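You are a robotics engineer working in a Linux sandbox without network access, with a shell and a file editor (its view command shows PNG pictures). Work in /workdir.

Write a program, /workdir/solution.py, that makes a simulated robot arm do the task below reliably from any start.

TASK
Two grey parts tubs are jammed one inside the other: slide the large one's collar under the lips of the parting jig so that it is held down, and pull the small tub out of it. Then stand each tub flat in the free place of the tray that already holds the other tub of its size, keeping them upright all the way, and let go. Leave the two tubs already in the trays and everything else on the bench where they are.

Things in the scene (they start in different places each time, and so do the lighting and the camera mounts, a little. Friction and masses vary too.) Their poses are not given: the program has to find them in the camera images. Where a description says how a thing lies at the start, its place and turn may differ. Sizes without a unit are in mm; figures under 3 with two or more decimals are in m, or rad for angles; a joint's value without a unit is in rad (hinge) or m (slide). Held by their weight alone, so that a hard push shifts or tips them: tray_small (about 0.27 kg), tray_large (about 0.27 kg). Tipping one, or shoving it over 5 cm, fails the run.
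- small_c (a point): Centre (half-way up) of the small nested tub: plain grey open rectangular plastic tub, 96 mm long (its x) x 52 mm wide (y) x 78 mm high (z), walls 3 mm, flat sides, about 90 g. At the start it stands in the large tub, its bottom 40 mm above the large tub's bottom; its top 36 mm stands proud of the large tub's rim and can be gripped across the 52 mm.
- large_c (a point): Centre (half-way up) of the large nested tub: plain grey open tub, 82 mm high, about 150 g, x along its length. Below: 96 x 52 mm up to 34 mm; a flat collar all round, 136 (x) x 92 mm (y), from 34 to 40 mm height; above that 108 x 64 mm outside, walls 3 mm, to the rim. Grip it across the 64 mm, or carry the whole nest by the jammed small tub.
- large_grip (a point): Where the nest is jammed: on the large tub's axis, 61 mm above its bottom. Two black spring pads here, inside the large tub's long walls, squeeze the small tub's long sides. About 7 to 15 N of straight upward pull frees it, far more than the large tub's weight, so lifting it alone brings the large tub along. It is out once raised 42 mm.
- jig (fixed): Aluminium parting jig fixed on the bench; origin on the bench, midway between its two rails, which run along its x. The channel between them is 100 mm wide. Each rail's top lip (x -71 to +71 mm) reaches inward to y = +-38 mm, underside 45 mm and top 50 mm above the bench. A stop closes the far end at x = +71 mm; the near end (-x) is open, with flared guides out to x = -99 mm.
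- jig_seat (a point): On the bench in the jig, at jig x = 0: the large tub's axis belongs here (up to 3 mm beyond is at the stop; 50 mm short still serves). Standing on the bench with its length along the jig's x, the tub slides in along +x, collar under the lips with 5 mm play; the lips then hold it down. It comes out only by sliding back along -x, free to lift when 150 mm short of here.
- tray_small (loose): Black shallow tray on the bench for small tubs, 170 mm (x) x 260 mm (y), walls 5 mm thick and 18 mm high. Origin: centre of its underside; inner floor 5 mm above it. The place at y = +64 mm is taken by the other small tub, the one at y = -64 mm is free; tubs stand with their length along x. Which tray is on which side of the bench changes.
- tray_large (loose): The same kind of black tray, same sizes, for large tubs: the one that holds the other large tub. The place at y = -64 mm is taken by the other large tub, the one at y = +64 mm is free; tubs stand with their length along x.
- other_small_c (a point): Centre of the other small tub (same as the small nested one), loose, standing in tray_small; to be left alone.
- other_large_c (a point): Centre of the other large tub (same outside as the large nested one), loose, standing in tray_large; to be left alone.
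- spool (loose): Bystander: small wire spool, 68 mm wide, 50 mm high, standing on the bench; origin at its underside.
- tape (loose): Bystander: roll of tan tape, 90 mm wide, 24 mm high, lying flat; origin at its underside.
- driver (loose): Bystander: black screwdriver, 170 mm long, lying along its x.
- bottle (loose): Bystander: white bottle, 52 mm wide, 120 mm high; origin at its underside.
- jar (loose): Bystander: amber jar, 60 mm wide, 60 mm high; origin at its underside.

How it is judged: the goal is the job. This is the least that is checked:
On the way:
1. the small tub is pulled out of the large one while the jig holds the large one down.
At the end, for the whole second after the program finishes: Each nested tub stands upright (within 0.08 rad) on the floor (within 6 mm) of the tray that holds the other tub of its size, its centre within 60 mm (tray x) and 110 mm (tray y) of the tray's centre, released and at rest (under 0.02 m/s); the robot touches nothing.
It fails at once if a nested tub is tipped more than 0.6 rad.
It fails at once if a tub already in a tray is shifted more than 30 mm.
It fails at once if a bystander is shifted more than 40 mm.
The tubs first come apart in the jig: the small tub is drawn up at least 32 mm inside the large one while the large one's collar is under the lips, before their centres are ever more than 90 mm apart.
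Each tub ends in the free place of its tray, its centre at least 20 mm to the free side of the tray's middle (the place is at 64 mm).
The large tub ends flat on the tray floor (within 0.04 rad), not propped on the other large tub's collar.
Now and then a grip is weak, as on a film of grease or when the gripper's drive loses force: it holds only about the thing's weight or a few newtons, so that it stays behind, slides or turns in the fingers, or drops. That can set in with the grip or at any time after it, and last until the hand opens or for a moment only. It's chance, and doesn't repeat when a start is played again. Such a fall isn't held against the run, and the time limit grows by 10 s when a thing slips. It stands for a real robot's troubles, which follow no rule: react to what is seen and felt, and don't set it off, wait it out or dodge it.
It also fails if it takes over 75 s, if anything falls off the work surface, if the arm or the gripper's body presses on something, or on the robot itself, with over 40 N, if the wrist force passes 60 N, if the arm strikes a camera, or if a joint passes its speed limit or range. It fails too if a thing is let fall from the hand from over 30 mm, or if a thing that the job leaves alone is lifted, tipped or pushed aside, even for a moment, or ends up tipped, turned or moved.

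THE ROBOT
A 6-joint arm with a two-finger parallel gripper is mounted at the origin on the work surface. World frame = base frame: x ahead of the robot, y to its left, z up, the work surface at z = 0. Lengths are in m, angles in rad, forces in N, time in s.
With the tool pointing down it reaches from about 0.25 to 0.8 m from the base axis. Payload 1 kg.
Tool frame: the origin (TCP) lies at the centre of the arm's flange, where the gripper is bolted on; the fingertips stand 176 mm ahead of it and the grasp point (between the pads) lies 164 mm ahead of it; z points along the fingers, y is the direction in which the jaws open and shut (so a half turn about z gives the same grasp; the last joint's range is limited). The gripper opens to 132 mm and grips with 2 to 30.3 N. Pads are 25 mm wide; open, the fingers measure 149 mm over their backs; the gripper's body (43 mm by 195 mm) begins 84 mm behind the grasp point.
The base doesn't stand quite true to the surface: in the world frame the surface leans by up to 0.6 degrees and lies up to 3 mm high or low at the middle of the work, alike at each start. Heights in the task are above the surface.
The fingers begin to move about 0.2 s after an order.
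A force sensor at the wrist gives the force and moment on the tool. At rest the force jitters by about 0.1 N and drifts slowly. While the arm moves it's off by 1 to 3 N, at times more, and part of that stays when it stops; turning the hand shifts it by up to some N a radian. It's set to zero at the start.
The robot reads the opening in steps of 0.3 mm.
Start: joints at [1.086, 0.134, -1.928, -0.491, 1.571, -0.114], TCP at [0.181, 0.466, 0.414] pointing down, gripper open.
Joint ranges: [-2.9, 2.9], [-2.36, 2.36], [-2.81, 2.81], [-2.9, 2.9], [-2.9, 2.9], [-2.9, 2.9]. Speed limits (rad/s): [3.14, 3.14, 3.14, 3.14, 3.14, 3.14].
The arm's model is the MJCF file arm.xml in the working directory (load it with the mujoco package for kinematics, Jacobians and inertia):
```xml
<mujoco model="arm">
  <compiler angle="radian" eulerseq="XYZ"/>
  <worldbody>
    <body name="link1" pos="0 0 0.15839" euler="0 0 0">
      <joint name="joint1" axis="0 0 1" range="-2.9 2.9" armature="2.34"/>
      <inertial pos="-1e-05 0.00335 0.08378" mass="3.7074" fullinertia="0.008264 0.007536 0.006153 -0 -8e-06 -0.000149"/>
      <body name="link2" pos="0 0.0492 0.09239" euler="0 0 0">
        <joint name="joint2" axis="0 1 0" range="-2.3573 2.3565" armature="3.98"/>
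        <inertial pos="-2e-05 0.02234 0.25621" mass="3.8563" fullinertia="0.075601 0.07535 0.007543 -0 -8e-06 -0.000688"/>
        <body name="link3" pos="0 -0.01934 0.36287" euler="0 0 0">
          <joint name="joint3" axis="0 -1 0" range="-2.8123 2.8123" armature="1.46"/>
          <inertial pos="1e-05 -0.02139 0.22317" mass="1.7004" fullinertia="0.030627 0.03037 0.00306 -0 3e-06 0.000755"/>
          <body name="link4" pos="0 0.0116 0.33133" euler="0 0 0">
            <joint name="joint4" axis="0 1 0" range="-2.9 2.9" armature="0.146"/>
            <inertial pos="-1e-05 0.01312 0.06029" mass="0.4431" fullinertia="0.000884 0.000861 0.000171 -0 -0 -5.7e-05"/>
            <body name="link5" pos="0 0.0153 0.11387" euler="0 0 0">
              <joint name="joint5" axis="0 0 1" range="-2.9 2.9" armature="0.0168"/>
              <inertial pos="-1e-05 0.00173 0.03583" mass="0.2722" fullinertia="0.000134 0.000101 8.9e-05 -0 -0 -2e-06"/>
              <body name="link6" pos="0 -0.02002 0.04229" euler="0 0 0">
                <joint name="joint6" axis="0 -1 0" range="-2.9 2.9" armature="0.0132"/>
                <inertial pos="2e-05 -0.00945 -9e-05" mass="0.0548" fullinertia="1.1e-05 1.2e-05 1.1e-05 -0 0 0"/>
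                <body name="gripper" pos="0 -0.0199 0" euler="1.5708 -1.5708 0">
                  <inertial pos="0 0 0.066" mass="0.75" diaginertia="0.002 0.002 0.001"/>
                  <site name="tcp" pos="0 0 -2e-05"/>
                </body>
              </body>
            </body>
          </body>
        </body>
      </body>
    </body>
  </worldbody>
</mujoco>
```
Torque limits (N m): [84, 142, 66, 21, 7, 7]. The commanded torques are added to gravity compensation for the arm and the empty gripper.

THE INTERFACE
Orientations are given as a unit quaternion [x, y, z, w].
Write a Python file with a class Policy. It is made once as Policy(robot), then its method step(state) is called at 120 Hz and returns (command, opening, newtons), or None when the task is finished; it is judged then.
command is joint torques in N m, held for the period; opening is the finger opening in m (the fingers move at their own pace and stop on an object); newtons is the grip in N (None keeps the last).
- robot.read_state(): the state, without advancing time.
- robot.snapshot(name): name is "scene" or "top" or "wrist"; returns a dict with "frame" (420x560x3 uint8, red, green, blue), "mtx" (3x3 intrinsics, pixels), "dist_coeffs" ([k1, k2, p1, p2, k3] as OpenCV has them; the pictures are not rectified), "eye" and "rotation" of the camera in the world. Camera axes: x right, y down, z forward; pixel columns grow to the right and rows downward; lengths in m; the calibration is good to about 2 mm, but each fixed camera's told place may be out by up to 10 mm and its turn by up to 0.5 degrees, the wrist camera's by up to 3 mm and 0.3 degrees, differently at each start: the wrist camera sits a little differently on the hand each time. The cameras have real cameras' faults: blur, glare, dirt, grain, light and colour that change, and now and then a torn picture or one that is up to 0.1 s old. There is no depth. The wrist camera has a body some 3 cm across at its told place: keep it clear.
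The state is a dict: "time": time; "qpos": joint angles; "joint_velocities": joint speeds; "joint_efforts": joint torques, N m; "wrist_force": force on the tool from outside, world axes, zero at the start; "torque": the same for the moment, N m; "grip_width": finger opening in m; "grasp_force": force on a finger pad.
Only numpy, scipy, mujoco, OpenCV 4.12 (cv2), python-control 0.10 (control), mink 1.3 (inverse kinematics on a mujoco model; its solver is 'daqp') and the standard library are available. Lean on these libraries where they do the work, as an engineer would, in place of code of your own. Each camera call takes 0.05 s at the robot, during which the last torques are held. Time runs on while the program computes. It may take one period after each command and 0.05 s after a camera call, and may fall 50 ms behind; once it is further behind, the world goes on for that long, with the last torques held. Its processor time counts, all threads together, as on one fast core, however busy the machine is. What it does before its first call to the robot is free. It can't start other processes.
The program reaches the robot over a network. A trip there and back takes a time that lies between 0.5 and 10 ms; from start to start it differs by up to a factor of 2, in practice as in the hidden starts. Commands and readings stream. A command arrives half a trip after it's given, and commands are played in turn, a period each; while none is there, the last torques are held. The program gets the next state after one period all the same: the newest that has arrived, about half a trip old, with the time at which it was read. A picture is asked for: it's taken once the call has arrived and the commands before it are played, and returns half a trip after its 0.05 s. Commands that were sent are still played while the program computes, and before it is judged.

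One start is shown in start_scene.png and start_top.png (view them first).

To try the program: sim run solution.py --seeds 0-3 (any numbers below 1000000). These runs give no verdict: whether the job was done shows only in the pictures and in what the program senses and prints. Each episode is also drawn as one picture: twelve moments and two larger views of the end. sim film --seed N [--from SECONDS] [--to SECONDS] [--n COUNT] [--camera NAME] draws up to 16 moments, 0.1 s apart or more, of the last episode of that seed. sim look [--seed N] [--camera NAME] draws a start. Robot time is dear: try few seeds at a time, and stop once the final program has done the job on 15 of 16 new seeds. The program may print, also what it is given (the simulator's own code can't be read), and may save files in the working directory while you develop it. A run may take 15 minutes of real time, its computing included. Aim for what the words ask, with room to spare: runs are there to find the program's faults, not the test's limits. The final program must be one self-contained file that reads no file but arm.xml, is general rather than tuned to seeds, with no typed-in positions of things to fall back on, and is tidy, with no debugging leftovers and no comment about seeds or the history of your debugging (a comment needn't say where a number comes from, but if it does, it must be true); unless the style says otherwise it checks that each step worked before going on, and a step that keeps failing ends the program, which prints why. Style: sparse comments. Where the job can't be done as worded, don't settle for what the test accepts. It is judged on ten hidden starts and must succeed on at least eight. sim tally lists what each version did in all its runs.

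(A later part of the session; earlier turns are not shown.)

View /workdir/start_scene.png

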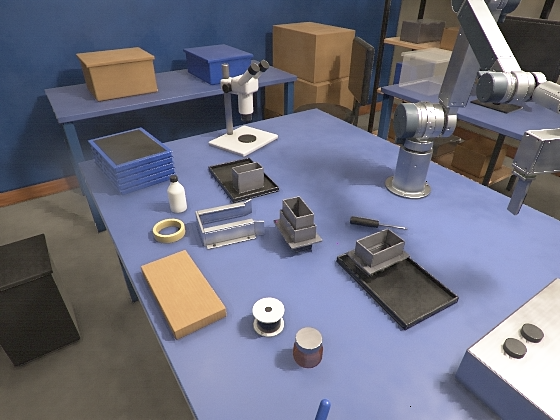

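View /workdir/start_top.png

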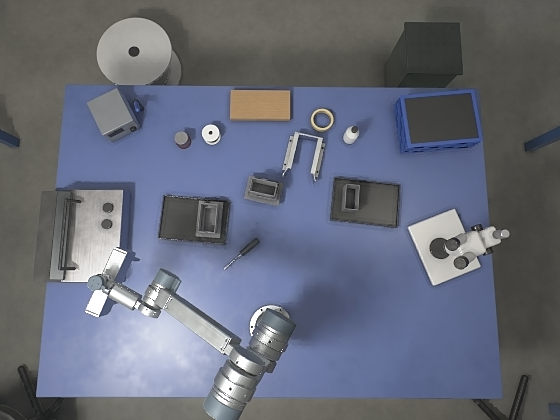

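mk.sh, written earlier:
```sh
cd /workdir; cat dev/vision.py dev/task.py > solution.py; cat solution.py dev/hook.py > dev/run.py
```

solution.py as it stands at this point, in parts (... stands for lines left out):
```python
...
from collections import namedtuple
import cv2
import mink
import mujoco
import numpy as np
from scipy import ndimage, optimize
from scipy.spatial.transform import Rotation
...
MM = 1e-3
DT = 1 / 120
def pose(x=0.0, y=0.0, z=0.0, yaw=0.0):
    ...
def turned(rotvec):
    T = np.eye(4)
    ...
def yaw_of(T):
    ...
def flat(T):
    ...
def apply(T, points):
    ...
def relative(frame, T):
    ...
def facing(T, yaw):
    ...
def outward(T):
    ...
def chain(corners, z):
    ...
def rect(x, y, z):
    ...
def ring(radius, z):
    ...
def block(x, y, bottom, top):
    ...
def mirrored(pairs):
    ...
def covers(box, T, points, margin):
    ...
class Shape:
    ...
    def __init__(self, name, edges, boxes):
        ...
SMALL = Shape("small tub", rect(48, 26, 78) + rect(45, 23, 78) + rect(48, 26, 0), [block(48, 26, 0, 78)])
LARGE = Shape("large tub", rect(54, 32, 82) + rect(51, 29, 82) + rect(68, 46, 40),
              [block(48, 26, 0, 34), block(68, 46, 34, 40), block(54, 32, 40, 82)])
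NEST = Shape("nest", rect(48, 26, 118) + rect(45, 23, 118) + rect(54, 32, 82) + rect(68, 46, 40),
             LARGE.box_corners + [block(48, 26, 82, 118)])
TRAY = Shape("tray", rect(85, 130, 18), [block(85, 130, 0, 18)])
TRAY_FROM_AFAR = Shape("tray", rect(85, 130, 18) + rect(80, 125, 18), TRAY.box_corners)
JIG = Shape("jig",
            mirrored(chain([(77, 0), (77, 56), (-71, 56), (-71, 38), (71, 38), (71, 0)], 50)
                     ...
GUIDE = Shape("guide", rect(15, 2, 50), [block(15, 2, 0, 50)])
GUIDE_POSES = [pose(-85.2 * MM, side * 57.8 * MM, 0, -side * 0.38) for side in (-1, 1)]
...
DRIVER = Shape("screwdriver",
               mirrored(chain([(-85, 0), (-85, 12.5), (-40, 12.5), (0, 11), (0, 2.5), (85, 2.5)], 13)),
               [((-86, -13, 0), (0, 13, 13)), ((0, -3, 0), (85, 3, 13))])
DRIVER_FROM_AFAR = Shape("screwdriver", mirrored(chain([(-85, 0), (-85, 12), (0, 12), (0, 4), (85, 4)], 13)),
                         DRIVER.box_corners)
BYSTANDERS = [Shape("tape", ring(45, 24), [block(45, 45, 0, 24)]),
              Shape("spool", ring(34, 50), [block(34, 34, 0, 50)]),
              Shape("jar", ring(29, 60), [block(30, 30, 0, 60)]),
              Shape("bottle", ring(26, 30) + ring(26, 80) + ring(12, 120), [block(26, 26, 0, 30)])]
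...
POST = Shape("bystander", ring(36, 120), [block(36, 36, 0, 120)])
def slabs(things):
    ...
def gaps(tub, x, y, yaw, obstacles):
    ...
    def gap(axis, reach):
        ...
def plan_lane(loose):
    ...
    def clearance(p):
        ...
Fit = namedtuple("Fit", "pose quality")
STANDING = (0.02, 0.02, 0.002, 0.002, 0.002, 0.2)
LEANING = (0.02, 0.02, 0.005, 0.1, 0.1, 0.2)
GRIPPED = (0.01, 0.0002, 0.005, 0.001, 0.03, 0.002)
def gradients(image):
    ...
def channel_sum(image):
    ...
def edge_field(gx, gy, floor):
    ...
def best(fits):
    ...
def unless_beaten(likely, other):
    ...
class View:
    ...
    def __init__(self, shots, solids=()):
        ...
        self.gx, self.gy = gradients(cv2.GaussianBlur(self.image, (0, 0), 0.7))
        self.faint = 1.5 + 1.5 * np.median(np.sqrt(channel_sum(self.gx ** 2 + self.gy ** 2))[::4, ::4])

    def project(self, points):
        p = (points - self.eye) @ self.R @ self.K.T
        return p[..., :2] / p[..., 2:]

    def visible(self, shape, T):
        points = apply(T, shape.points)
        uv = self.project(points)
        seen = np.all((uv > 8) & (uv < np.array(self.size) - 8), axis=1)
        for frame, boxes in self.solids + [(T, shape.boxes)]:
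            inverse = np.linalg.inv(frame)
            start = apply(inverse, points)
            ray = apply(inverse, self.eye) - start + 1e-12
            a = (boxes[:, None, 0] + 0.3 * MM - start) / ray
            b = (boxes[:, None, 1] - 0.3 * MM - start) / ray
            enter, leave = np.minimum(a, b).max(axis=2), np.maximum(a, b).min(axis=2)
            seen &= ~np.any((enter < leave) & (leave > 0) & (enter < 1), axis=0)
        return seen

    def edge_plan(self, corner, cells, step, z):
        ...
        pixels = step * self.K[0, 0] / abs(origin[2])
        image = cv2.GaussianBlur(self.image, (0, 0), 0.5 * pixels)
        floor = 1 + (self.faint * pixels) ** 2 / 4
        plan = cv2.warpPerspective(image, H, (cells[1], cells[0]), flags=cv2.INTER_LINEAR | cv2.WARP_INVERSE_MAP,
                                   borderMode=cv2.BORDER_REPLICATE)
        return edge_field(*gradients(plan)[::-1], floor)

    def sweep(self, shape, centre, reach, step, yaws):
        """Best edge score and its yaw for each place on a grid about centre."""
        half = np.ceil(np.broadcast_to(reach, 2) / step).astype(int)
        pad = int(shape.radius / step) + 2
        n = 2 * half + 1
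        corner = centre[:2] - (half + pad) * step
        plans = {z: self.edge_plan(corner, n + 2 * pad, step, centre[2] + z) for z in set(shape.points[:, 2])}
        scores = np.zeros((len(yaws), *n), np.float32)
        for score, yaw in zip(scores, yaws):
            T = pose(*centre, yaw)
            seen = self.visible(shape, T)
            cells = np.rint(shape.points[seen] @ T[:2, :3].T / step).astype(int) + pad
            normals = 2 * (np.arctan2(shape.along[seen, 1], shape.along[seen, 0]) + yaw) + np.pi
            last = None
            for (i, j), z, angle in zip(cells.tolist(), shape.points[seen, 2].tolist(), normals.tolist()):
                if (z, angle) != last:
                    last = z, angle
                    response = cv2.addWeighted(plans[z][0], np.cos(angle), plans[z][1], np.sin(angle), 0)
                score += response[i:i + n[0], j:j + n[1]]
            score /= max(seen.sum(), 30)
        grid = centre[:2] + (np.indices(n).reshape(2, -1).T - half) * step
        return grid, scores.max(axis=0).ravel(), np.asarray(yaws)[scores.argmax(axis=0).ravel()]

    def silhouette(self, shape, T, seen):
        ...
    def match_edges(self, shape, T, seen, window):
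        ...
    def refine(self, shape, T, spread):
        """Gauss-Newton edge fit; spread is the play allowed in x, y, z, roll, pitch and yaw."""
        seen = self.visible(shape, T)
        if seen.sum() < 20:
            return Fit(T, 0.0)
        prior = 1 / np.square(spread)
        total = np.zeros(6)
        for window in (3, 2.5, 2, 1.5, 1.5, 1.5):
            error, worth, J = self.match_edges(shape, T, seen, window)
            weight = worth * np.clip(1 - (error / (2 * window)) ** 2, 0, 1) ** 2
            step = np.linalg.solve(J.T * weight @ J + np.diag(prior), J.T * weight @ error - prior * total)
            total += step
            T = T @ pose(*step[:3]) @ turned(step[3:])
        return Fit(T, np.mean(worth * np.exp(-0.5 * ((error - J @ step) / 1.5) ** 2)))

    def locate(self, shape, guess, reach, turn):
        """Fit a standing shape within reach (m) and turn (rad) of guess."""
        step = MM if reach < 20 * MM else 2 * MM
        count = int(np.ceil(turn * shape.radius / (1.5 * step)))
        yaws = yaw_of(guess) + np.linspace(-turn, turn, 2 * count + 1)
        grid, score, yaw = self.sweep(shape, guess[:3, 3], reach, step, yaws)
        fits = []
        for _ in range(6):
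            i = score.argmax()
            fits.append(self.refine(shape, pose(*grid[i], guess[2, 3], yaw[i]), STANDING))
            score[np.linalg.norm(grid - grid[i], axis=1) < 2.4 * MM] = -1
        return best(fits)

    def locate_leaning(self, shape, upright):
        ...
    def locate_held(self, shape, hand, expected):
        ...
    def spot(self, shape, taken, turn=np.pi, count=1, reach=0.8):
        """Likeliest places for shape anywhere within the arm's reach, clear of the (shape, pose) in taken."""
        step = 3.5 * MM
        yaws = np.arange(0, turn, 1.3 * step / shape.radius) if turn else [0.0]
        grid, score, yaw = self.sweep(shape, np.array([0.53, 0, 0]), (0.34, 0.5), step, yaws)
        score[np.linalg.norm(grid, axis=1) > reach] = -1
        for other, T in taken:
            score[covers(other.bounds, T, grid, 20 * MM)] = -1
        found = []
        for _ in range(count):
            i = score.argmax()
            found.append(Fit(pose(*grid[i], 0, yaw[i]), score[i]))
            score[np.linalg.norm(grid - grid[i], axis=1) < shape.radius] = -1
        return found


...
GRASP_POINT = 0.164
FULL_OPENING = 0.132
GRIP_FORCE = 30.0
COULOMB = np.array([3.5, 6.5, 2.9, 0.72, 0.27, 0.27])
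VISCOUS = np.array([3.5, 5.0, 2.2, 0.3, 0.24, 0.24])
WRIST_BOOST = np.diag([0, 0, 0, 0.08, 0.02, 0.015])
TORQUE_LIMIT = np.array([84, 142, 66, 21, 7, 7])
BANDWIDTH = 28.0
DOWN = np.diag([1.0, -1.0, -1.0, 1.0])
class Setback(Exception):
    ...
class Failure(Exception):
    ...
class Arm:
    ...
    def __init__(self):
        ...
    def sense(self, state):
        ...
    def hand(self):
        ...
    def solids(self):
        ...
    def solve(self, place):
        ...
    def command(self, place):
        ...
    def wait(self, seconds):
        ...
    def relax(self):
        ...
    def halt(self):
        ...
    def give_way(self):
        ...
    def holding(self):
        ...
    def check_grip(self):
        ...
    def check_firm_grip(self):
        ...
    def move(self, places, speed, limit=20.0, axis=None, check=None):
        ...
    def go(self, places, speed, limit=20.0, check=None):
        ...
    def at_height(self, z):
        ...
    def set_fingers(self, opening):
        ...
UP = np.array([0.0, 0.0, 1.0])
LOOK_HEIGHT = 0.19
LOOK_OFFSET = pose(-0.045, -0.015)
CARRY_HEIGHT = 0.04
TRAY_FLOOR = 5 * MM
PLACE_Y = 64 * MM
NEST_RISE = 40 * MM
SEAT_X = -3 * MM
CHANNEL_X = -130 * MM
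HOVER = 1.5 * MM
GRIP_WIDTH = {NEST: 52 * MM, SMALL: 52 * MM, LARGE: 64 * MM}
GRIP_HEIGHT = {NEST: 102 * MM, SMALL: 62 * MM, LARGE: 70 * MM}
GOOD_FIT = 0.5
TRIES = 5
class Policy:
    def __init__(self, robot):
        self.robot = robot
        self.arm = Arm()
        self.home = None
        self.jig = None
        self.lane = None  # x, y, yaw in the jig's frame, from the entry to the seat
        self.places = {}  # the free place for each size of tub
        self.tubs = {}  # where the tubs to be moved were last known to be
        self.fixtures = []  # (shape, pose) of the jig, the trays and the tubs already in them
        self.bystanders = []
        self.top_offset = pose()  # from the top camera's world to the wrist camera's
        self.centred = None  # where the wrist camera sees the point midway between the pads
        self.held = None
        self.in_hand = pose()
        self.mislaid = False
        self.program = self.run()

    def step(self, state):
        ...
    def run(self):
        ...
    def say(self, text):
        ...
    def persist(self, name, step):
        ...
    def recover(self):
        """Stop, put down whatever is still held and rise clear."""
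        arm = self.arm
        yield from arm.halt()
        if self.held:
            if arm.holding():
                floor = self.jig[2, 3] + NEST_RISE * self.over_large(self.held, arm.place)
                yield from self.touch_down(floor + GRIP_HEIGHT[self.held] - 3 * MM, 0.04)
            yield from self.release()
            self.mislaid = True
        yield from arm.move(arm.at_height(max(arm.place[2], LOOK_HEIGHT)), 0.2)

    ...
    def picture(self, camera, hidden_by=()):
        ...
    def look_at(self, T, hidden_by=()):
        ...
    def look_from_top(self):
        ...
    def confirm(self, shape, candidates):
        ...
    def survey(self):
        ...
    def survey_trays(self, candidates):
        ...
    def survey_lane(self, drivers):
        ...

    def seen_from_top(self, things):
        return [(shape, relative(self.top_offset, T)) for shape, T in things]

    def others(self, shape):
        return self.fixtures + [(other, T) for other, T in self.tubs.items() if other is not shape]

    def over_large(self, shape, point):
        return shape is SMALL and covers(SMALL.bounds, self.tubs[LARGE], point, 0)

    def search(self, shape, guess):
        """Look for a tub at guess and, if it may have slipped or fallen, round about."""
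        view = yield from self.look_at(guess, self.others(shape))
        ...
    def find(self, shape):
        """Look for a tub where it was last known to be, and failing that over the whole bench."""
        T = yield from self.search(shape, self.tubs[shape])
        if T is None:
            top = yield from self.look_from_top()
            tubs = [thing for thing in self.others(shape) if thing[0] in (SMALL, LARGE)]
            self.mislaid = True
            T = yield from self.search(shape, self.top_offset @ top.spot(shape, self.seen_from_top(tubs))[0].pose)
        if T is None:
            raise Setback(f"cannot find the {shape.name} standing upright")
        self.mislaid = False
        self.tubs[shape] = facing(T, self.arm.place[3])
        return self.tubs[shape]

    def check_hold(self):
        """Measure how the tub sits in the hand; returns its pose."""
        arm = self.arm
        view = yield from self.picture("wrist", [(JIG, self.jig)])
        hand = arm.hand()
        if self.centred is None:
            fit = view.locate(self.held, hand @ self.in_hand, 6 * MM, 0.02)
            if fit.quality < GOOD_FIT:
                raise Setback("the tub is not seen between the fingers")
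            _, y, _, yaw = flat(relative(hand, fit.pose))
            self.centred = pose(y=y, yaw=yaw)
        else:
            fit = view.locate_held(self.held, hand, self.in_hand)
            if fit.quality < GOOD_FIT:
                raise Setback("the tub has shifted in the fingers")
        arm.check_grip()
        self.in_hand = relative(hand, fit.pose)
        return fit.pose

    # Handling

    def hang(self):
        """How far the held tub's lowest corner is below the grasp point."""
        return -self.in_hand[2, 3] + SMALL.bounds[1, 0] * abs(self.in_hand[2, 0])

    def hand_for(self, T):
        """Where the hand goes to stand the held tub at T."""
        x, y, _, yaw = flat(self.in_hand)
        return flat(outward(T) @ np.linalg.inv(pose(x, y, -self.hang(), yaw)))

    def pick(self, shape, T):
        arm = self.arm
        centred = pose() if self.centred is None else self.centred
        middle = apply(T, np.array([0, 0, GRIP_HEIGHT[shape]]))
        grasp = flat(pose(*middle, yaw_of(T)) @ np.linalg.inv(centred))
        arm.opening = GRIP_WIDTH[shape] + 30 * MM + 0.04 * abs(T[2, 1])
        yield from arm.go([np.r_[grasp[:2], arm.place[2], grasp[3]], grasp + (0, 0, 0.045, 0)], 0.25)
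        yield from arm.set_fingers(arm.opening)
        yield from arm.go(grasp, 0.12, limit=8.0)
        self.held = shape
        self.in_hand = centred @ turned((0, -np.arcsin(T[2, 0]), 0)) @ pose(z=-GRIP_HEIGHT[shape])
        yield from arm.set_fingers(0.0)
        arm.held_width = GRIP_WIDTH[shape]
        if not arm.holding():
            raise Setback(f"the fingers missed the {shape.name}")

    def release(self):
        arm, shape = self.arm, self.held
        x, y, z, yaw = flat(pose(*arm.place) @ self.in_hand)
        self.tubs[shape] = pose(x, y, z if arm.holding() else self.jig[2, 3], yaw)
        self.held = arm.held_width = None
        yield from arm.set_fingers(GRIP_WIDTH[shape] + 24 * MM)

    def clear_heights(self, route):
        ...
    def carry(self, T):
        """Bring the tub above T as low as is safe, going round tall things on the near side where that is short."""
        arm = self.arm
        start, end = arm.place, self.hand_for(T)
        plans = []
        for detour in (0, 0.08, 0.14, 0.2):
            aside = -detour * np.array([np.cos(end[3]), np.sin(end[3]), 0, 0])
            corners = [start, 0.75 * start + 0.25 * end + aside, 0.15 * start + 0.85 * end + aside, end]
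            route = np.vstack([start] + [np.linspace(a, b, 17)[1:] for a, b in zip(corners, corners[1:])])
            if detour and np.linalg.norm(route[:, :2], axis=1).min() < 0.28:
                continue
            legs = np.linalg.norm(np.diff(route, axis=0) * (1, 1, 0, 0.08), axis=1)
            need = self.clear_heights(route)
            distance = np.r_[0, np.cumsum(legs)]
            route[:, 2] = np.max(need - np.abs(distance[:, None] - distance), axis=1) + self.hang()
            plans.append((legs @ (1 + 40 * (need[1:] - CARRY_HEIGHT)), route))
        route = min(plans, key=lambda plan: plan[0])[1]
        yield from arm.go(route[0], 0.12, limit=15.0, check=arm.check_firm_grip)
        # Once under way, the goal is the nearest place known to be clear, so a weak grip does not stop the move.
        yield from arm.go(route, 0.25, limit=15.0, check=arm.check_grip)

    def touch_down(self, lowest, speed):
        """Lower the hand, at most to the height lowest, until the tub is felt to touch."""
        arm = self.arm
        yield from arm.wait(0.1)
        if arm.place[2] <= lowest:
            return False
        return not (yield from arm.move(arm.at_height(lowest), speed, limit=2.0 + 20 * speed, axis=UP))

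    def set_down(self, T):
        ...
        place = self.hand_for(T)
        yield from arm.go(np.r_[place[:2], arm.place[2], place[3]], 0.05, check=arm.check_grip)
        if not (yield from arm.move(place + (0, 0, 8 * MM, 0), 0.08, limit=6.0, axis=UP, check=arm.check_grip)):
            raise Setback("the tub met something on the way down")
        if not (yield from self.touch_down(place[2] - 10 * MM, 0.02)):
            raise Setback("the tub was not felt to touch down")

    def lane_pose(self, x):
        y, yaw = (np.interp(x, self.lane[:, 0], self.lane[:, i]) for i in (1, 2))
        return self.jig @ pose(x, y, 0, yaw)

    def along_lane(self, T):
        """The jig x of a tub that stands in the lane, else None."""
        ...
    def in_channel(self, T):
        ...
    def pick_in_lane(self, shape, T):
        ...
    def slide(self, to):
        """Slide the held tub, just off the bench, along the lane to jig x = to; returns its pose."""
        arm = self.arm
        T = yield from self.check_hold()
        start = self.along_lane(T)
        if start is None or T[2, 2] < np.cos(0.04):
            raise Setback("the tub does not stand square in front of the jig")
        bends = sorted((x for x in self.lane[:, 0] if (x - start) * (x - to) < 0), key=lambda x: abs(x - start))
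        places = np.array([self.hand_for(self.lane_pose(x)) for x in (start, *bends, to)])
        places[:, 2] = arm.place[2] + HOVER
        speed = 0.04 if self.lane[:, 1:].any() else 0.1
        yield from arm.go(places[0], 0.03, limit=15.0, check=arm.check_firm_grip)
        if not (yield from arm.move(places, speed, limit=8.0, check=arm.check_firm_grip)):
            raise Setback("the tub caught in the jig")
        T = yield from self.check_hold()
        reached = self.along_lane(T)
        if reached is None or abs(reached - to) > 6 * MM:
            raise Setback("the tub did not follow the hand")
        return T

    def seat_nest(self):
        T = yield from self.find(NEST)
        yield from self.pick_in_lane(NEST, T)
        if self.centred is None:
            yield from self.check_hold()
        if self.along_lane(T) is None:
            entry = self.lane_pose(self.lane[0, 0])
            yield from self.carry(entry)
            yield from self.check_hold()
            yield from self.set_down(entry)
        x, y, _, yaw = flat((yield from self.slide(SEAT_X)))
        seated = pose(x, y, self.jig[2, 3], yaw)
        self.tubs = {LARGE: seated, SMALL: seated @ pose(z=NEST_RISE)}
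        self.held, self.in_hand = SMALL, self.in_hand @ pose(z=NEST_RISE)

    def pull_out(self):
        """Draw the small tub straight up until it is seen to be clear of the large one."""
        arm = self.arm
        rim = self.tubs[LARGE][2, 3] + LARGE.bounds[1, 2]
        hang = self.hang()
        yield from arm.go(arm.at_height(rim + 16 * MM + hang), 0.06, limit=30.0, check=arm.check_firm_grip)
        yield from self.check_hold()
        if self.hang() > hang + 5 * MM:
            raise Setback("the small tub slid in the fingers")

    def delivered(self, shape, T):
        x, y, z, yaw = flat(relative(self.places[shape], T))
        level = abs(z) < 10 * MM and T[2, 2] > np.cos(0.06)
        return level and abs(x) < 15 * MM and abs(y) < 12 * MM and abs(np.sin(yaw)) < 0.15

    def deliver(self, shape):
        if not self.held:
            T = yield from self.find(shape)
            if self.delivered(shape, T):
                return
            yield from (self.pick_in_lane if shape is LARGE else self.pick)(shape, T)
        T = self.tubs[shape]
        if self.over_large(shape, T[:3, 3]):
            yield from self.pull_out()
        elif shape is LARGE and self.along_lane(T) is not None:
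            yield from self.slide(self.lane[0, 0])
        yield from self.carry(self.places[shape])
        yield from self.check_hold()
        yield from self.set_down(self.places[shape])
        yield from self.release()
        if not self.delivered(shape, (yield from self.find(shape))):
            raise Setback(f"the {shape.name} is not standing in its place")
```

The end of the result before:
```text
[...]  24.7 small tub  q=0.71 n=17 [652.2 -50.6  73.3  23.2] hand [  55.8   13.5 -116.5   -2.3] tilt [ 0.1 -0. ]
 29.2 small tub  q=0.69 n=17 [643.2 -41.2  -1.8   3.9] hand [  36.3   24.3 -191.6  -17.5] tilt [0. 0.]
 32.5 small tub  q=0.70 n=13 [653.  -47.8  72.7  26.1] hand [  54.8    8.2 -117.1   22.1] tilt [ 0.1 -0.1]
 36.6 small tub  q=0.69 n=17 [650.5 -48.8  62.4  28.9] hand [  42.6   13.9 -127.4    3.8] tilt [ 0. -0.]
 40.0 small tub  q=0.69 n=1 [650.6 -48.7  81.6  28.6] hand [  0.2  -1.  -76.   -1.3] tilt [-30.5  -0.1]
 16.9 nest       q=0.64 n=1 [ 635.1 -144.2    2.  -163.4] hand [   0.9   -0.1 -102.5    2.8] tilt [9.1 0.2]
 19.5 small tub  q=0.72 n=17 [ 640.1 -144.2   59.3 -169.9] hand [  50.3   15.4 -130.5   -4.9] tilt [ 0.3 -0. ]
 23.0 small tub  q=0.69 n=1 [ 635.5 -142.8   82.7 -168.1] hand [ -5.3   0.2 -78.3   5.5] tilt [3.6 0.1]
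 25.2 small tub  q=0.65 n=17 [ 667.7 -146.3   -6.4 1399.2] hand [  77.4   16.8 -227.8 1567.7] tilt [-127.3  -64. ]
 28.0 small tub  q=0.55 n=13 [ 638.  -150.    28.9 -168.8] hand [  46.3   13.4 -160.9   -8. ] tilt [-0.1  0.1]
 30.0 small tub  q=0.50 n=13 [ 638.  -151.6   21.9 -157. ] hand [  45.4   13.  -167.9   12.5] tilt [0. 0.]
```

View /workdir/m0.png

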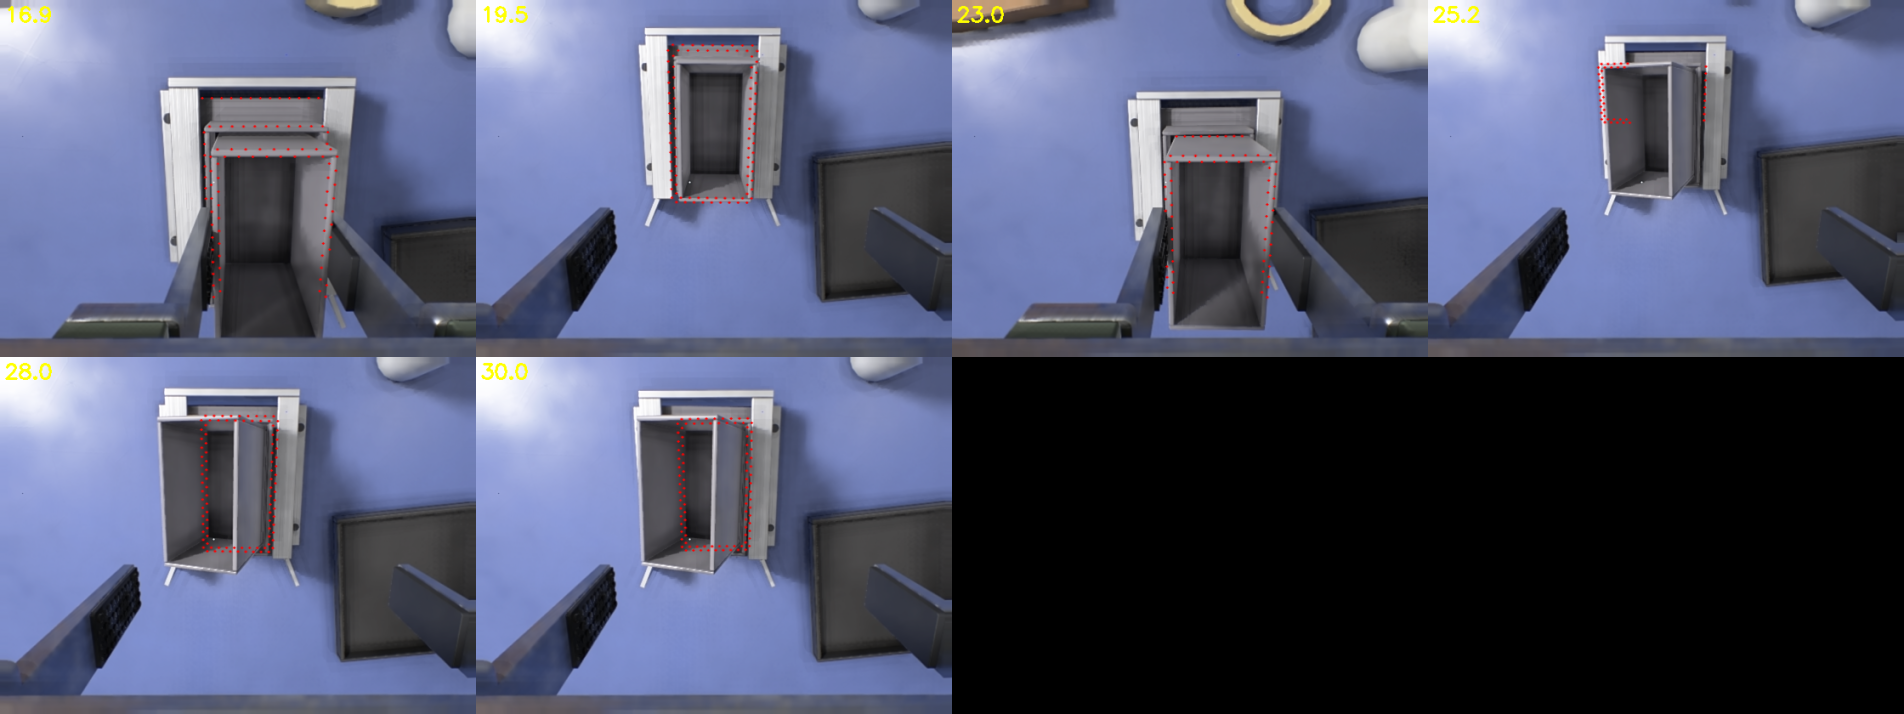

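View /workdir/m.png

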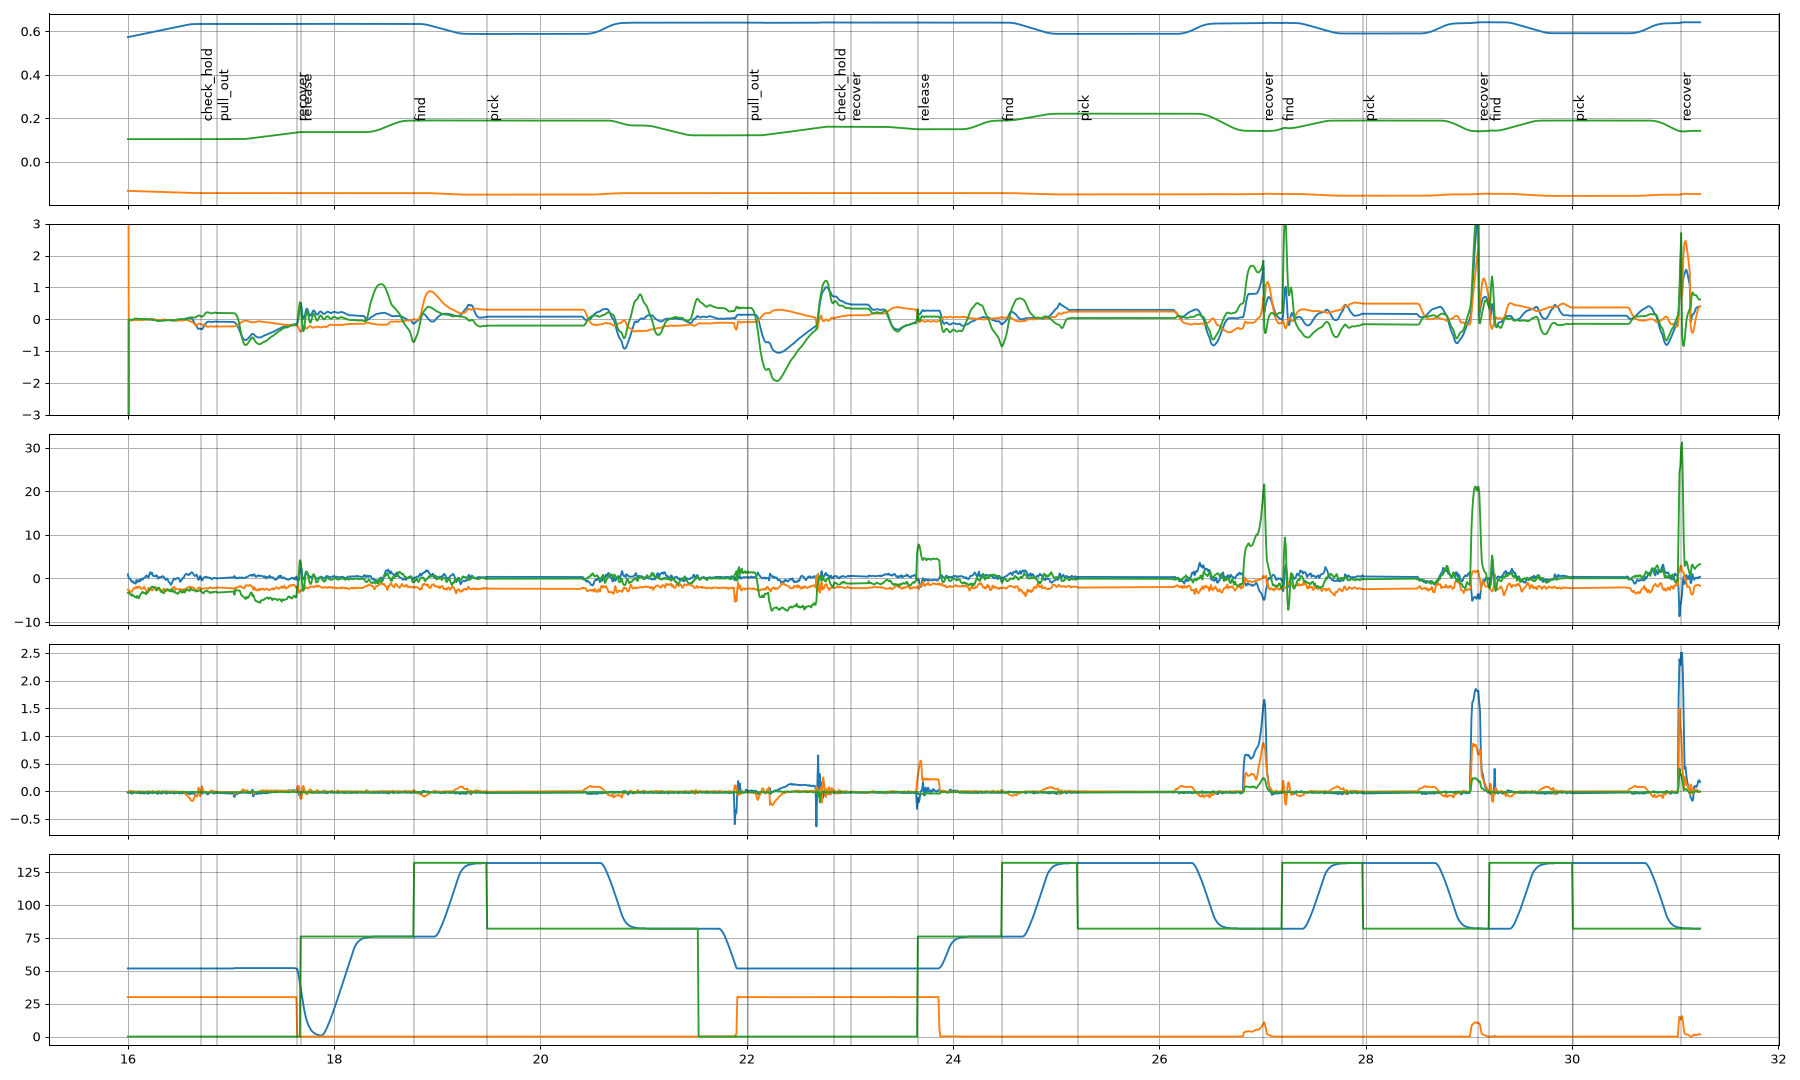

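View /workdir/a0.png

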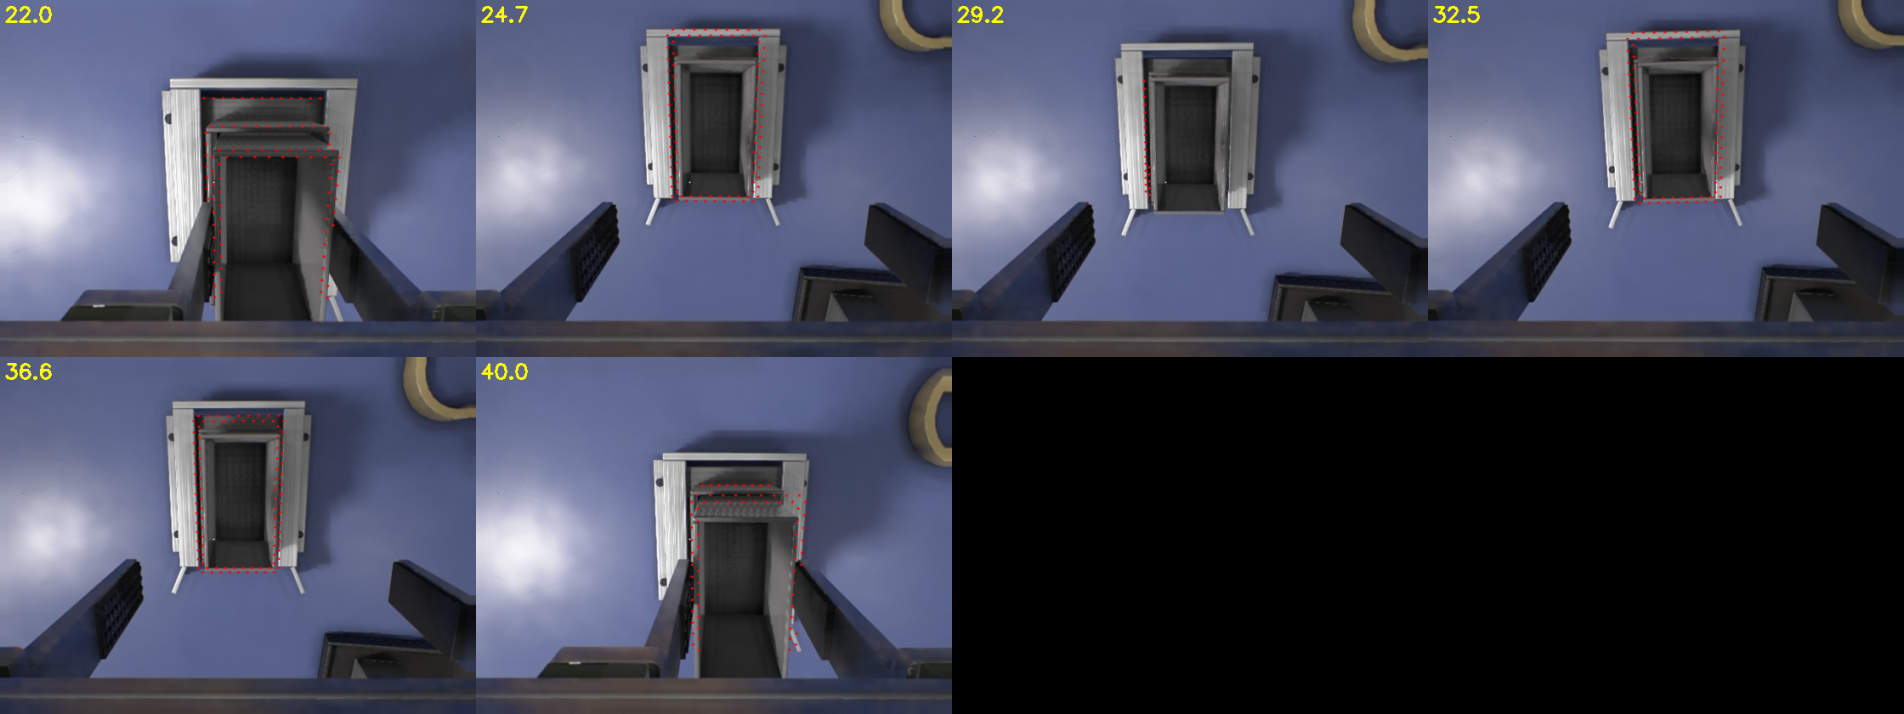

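```bash
cd /workdir; python - <<'E'
def rep(s,a,b):
    assert s.count(a)==1,(a,s.count(a)); return s.replace(a,b)
s=open('dev/vision.py').read()
s=rep(s,'''    def visible(self, shape, T):
''','''    def visible(self, shape, T, alone=False):
''')
s=rep(s,"in self.solids + [(T, shape.boxes)]:","in [(T, shape.boxes)] + ([] if alone else self.solids):")
s=rep(s,'''        return Fit(T, np.mean(worth * np.exp(-0.5 * ((error - J @ step) / 1.5) ** 2)))''','''        support = worth @ np.exp(-0.5 * ((error - J @ step) / 1.5) ** 2)
        return Fit(T, support / max(seen.sum(), 0.6 * self.visible(shape, T, alone=True).sum()))''')
s=rep(s,'''    def sweep(self, shape, centre, reach, step, yaws):
        """Best edge score and its yaw for each place on a grid about centre."""''','''    def sweep(self, shape, centre, reach, step, yaws, taken):
        """Best edge score and its yaw for each place on a grid about centre, clear of the (shape, pose) in taken."""''')
s=rep(s,'''        return grid, scores.max(axis=0).ravel(), np''','''        score = scores.max(axis=0).ravel()
        for other, T in taken:
            score[covers(other.bounds, T, grid, 20 * MM)] = -1
        return grid, score, np''')
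s=rep(s,'''        for other, T in taken:
            score[covers(other.bounds, T, grid, 20 * MM)] = -1
        found''','''        found''')
s=rep(s,"(0.34, 0.5), step, yaws)","(0.34, 0.5), step, yaws, taken)")
s=rep(s,"anywhere within the arm's reach, clear of the (shape, pose) in taken.","anywhere within reach of the arm's base.")
s=rep(s,"def locate(self, shape, guess, reach, turn):","def locate(self, shape, guess, reach, turn, taken=()):")
s=rep(s,"reach, step, yaws)\n        fits = []\n        for _ in range(6):\n            i = score.argmax()\n","reach, step, yaws, taken)\n        fits = [Fit(guess, 0.0)]\n        while len(fits) < 7 and score.max() > 0:\n            i = score.argmax()\n")
open('dev/vision.py','w').write(s)

s=open('dev/task.py').read()
a=s.index("    def over_large(");b=s.index("    def check_hold")
s=s[:a]+'''    def search(self, shape, guess, taken):
        """Look for a tub at guess and, if it may have slipped or fallen, round about."""
        view = yield from self.look_at(guess, self.others(shape))
        fit = view.locate(shape, guess, 15 * MM, 0.15, taken)
        if self.mislaid or fit.quality < GOOD_FIT:
            x, y, _, yaw = flat(guess)
            in_channel = shape is not SMALL and self.in_channel(guess)
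            upright = [view.locate(shape, pose(x, y, self.jig[2, 3] + rise, yaw), 80 * MM, np.pi / 2, taken)
                       for rise in ([0] if in_channel else [2 * MM, 12 * MM])]
            fit = unless_beaten(fit, best(upright))
            if not in_channel:
                fit = unless_beaten(fit, best(view.locate_leaning(shape, start) for start in upright))
        return fit.pose if fit.quality >= GOOD_FIT else None

    def find(self, shape):
        """Look for a tub where it was last known to be, and failing that over the whole bench."""
        taken = [(other, T) for other, T in self.others(shape) if other in (SMALL, LARGE)]
        T = yield from self.search(shape, self.tubs[shape], taken)
        if T is None:
            self.mislaid = True
            top = yield from self.look_from_top()
            rough = top.spot(shape, self.seen_from_top(taken))[0].pose
            T = yield from self.search(shape, self.top_offset @ rough, taken)
        if T is None:
            raise Setback(f"cannot find the {shape.name} standing upright")
        self.mislaid = False
        self.tubs[shape] = facing(T, self.arm.place[3])
        return self.tubs[shape]

'''+s[b:]
a=s.index("    def check_hold");b=s.index("    def hand_for")
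s=s[:a]+'''    def centre_fingers(self):
        """The fingers centre a tub, so the first one gripped shows how the wrist camera is out."""
        view = yield from self.picture("wrist", [(JIG, self.jig)])
        hand = self.arm.hand()
        fit = view.locate(self.held, hand @ self.in_hand, 6 * MM, 0.02)
        if fit.quality < GOOD_FIT:
            raise Setback("the tub is not seen between the fingers")
        self.in_hand = relative(hand, fit.pose)
        self.centred = pose(y=self.in_hand[1, 3], yaw=yaw_of(self.in_hand))

    def check_hold(self):
        """Measure how the tub sits in the hand, noting a slip; returns the tub's pose."""
        view = yield from self.picture("wrist", [(JIG, self.jig)])
        self.arm.check_grip()
        hand = self.arm.hand()
        fit = view.locate_held(self.held, hand, self.in_hand)
        seen = relative(hand, fit.pose)
        x, _, z, _ = flat(seen)
        moved = abs(x) > 6 * MM or abs(z + GRIP_HEIGHT[self.held]) > 5 * MM or abs(seen[2, 0]) > 0.04
        self.slipped = self.slipped or moved or fit.quality < GOOD_FIT
        if fit.quality >= GOOD_FIT:
            self.in_hand = seen
        return hand @ self.in_hand

    # Handling

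    def hang(self):
        """How far the held tub reaches below the grasp point; after a slip, as far as it possibly can."""
        return self.held.bounds[1, 2] + 10 * MM if self.slipped else -self.in_hand[2, 3]

'''+s[b:]
s=rep(s,'''        self.mislaid = False
        self.program''','''        self.slipped = False  # the held tub no longer sits as it was gripped
        self.nested = True
        self.mislaid = False
        self.program''')
s=rep(s,'''            if arm.holding():
                floor = self.jig[2, 3] + NEST_RISE * self.over_large(self.held, arm.place)
                yield from self.touch_down(floor + GRIP_HEIGHT[self.held] - 3 * MM, 0.04)
            yield from self.release()
            self.mislaid = True
''','''            if arm.holding() and not (self.held is SMALL and self.nested):
                yield from self.touch_down(0.04)
            yield from self.release()
        self.mislaid = True
''')
s=rep(s,"def pick(self, shape, T):","def pick(self, shape, T, room=30 * MM):")
s=rep(s,"GRIP_WIDTH[shape] + 30 * MM + 0.04","GRIP_WIDTH[shape] + room + 0.04")
s=rep(s,"        self.held = shape\n","        self.held, self.slipped = shape, T[2, 2] < np.cos(0.04)\n")
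s=rep(s,'''        x, y, z, yaw = flat(pose(*arm.place) @ self.in_hand)
        self.tubs[shape] = pose(x, y, z if arm.holding() else self.jig[2, 3], yaw)
''','''        x, y, _, yaw = flat(pose(*arm.place) @ self.in_hand)
        trays = [T for other, T in self.fixtures if other is TRAY and covers(TRAY.bounds, T, np.r_[x, y], 0)]
        self.tubs[shape] = pose(x, y, trays[0][2, 3] + TRAY_FLOOR if trays else self.jig[2, 3], yaw)
''')
s=rep(s,'''        yield from arm.go(route[0], 0.12, limit=15.0, check=arm.check_firm_grip)
''','''        if start[2] - self.hang() < CARRY_HEIGHT:
            yield from arm.go(route[0], 0.12, limit=15.0, check=arm.check_firm_grip)
''')
a=s.index("    def touch_down");b=s.index("    def lane_pose")
s=s[:a]+'''    def touch_down(self, speed):
        """Lower the hand until the tub is felt to touch; says whether it was."""
        arm = self.arm
        yield from arm.wait(0.1)
        lowest = min(arm.place[2], self.jig[2, 3] + 30 * MM)
        return not (yield from arm.move(arm.at_height(lowest), speed, 1.8 + 20 * speed, UP))

    def set_down(self, T):
        arm = self.arm
        place = self.hand_for(T)
        yield from arm.go(np.r_[place[:2], arm.place[2], place[3]], 0.05, check=arm.check_grip)
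        near = arm.at_height(min(arm.place[2], place[2] + 8 * MM))
        if not (yield from arm.move(near, 0.08, 6.0, UP, arm.check_grip)):
            raise Setback("the tub met something on the way down")
        if not (yield from self.touch_down(0.02)):
            raise Setback("the tub was not felt to touch down")

'''+s[b:]
s=rep(s,'''        if start is None or T[2, 2] < np.cos(0.04):
''','''        if start is None or self.slipped:
''')
s=rep(s,'''        if reached is None or abs(reached - to) > 6 * MM:''','''        if reached is None or abs(reached - to) > 6 * MM or self.slipped:''')
s=rep(s,'''        if self.centred is None:
            yield from self.check_hold()
''','''        if self.centred is None:
            yield from self.centre_fingers()
''')
a=s.index("    def pull_out");b=s.index("    def delivered")
s=s[:a]+'''    def pull_out(self):
        """Draw the small tub straight up until it is clear of the large one."""
        arm = self.arm
        if not self.held:
            # However far it has been drawn up, the small tub can be gripped just above the large one's rim.
            try:
                yield from self.pick(SMALL, self.tubs[LARGE] @ pose(z=NEST_RISE), room=64 * MM)
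            except Setback:
                self.nested = False
                raise
        jammed_up_to = arm.place[2] + 20 * MM

        def check():
            # Let go near the top of the spring pads, the tub would lean, so there a weak grip has to do.
            (arm.check_firm_grip if arm.place[2] < jammed_up_to else arm.check_grip)()

        clear = self.tubs[LARGE][2, 3] + LARGE.bounds[1, 2] + 16 * MM
        yield from arm.go(arm.at_height(clear + self.hang()), 0.06, limit=30.0, check=check)
        yield from self.check_hold()
        if self.slipped:
            yield from arm.go(arm.at_height(clear + self.hang()), 0.06, limit=30.0, check=arm.check_grip)
        self.nested = False

'''+s[b:]
a=s.index("    def deliver(");
s=s[:a]+'''    def deliver(self, shape):
        if self.nested:
            yield from self.pull_out()
        else:
            T = yield from self.find(shape)
            if self.delivered(shape, T):
                return
            if shape is LARGE and self.along_lane(T) is not None:
                yield from self.pick_in_lane(shape, T)
                yield from self.slide(self.lane[0, 0])
            else:
                yield from self.pick(shape, T)
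        yield from self.carry(self.places[shape])
        yield from self.check_hold()
        yield from self.set_down(self.places[shape])
        yield from self.release()
        if not self.delivered(shape, (yield from self.find(shape))):
            raise Setback(f"the {shape.name} is not standing in its place")
'''
s=rep(s,"grasp + (0, 0, 0.045, 0)], 0.25)","grasp + (0, 0, 1.5 * room, 0)], 0.25)")
s=rep(s,'''        yield from arm.go([np.r_[grasp[:2], arm.place[2], grasp[3]], grasp''','''        yield from arm.go([np.r_[grasp[:2], arm.place[2], grasp[3]], grasp''')
open('dev/task.py','w').write(s)
E
sh dev/mk.sh; python -m pyflakes solution.py
f(){ (cat dev/run.py; echo "FAULTS=$2"; cat dev/fault.py) > dev/f$1.py; }
f 1 "[('pull_out','small tub',0,'grease'),('carry','small tub',1.2,'drop')]"
f 2 "[('pull_out','small tub',0.42,'grease'),('carry','large tub',1.2,'drop')]"
f 3 "[('check_hold','small tub',0,'drop'),('slide','large tub',0,'grease')]"
sim run dev/f1.py --seeds 3,5; sim run dev/f2.py --seeds 7;sim run dev/f3.py --seeds 8
```

```text
seed 3: ran (61.28 s, 2.87 s of it while the program computed)
  peaks (forces smoothed over 0.04 s; joint_speed as a share of its limit): {'wrist_N': 6.89, 'joint_speed': 0.65}
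  printed:
     16.9 s  seating the nest: the tub did not follow the hand
     22.1 s  seating the nest: the tub did not follow the hand
     27.4 s  seating the nest: the tub did not follow the hand
    inject grease pull_out small tub 32.8
     33.4 s  delivering the small tub: the tub slipped out of the fingers
    inject drop carry small tub 39.1
     39.6 s  delivering the small tub: the tub slipped out of the fingers
     59.7 s  both tubs stand in their trays
    saved 14_31849 weak (np.float64(33.4083), np.float64(39.725), np.float64(0.0)) lane [-150.    0.    0.] minq 0.57
seed 5: ran (51.43 s, 2.21 s of it while the program computed)
  peaks (forces smoothed over 0.04 s; joint_speed as a share of its limit): {'wrist_N': 5.85, 'joint_speed': 0.54}
  printed:
    inject grease pull_out small tub 17.6
     18.3 s  delivering the small tub: the tub slipped out of the fingers
     21.6 s  delivering the small tub: the grip has gone weak
    inject drop carry small tub 28.0
     28.5 s  delivering the small tub: the tub slipped out of the fingers
     49.9 s  both tubs stand in their trays
    saved 13_31850 weak (np.float64(18.3), np.float64(28.6333), np.float64(0.0)) lane [-150.    0.    0.] minq 0.64
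seed 3 drawn, picture: /workdir/pics/film_17_3.png
seed 5 drawn, picture: /workdir/pics/film_17_5.png
2 run
seed 7: ran (72.68 s, 7.84 s of it while the program computed)
  peaks (forces smoothed over 0.04 s; joint_speed as a share of its limit): {'wrist_N': 8.05, 'joint_speed': 0.84}
  printed:
     17.1 s  seating the nest: the tub does not stand square in front of the jig
    inject grease pull_out small tub 24.9
     25.4 s  delivering the small tub: the tub slipped out of the fingers
    inject drop carry large tub 43.5
     44.0 s  delivering the large tub: the tub slipped out of the fingers
     50.8 s  delivering the large tub: cannot find the large tub standing upright
     57.4 s  delivering the large tub: cannot find the large tub standing upright
     64.0 s  delivering the large tub: cannot find the large tub standing upright
     70.7 s  delivering the large tub: cannot find the large tub standing upright
     71.3 s  giving up: delivering the large tub failed 5 times
    saved 15_7648 weak (np.float64(13.5667), np.float64(44.0917), np.float64(0.0)) lane [-150.    0.    0.] minq 0.36
seed 7 drawn, picture: /workdir/pics/film_18_7.png
1 run
seed 8: ran (50.6 s, 5.62 s of it while the program computed)
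  peaks (forces smoothed over 0.04 s; joint_speed as a share of its limit): {'wrist_N': 20.09, 'joint_speed': 0.46}
  printed:
    inject drop check_hold small tub 18.5
     19.1 s  delivering the small tub: the tub slipped out of the fingers
     25.4 s  delivering the small tub: cannot find the small tub standing upright
     32.3 s  delivering the small tub: cannot find the small tub standing upright
     41.5 s  delivering the small tub: the fingers missed the small tub
     49.1 s  delivering the small tub: the way is blocked
     49.2 s  giving up: delivering the small tub failed 5 times
    saved 16_13070 weak (np.float64(18.7917), np.float64(41.3667), np.float64(0.0)) lane [-150.    0.    0.] minq 0.21
seed 8 drawn, picture: /workdir/pics/film_19_8.png
1 run
```

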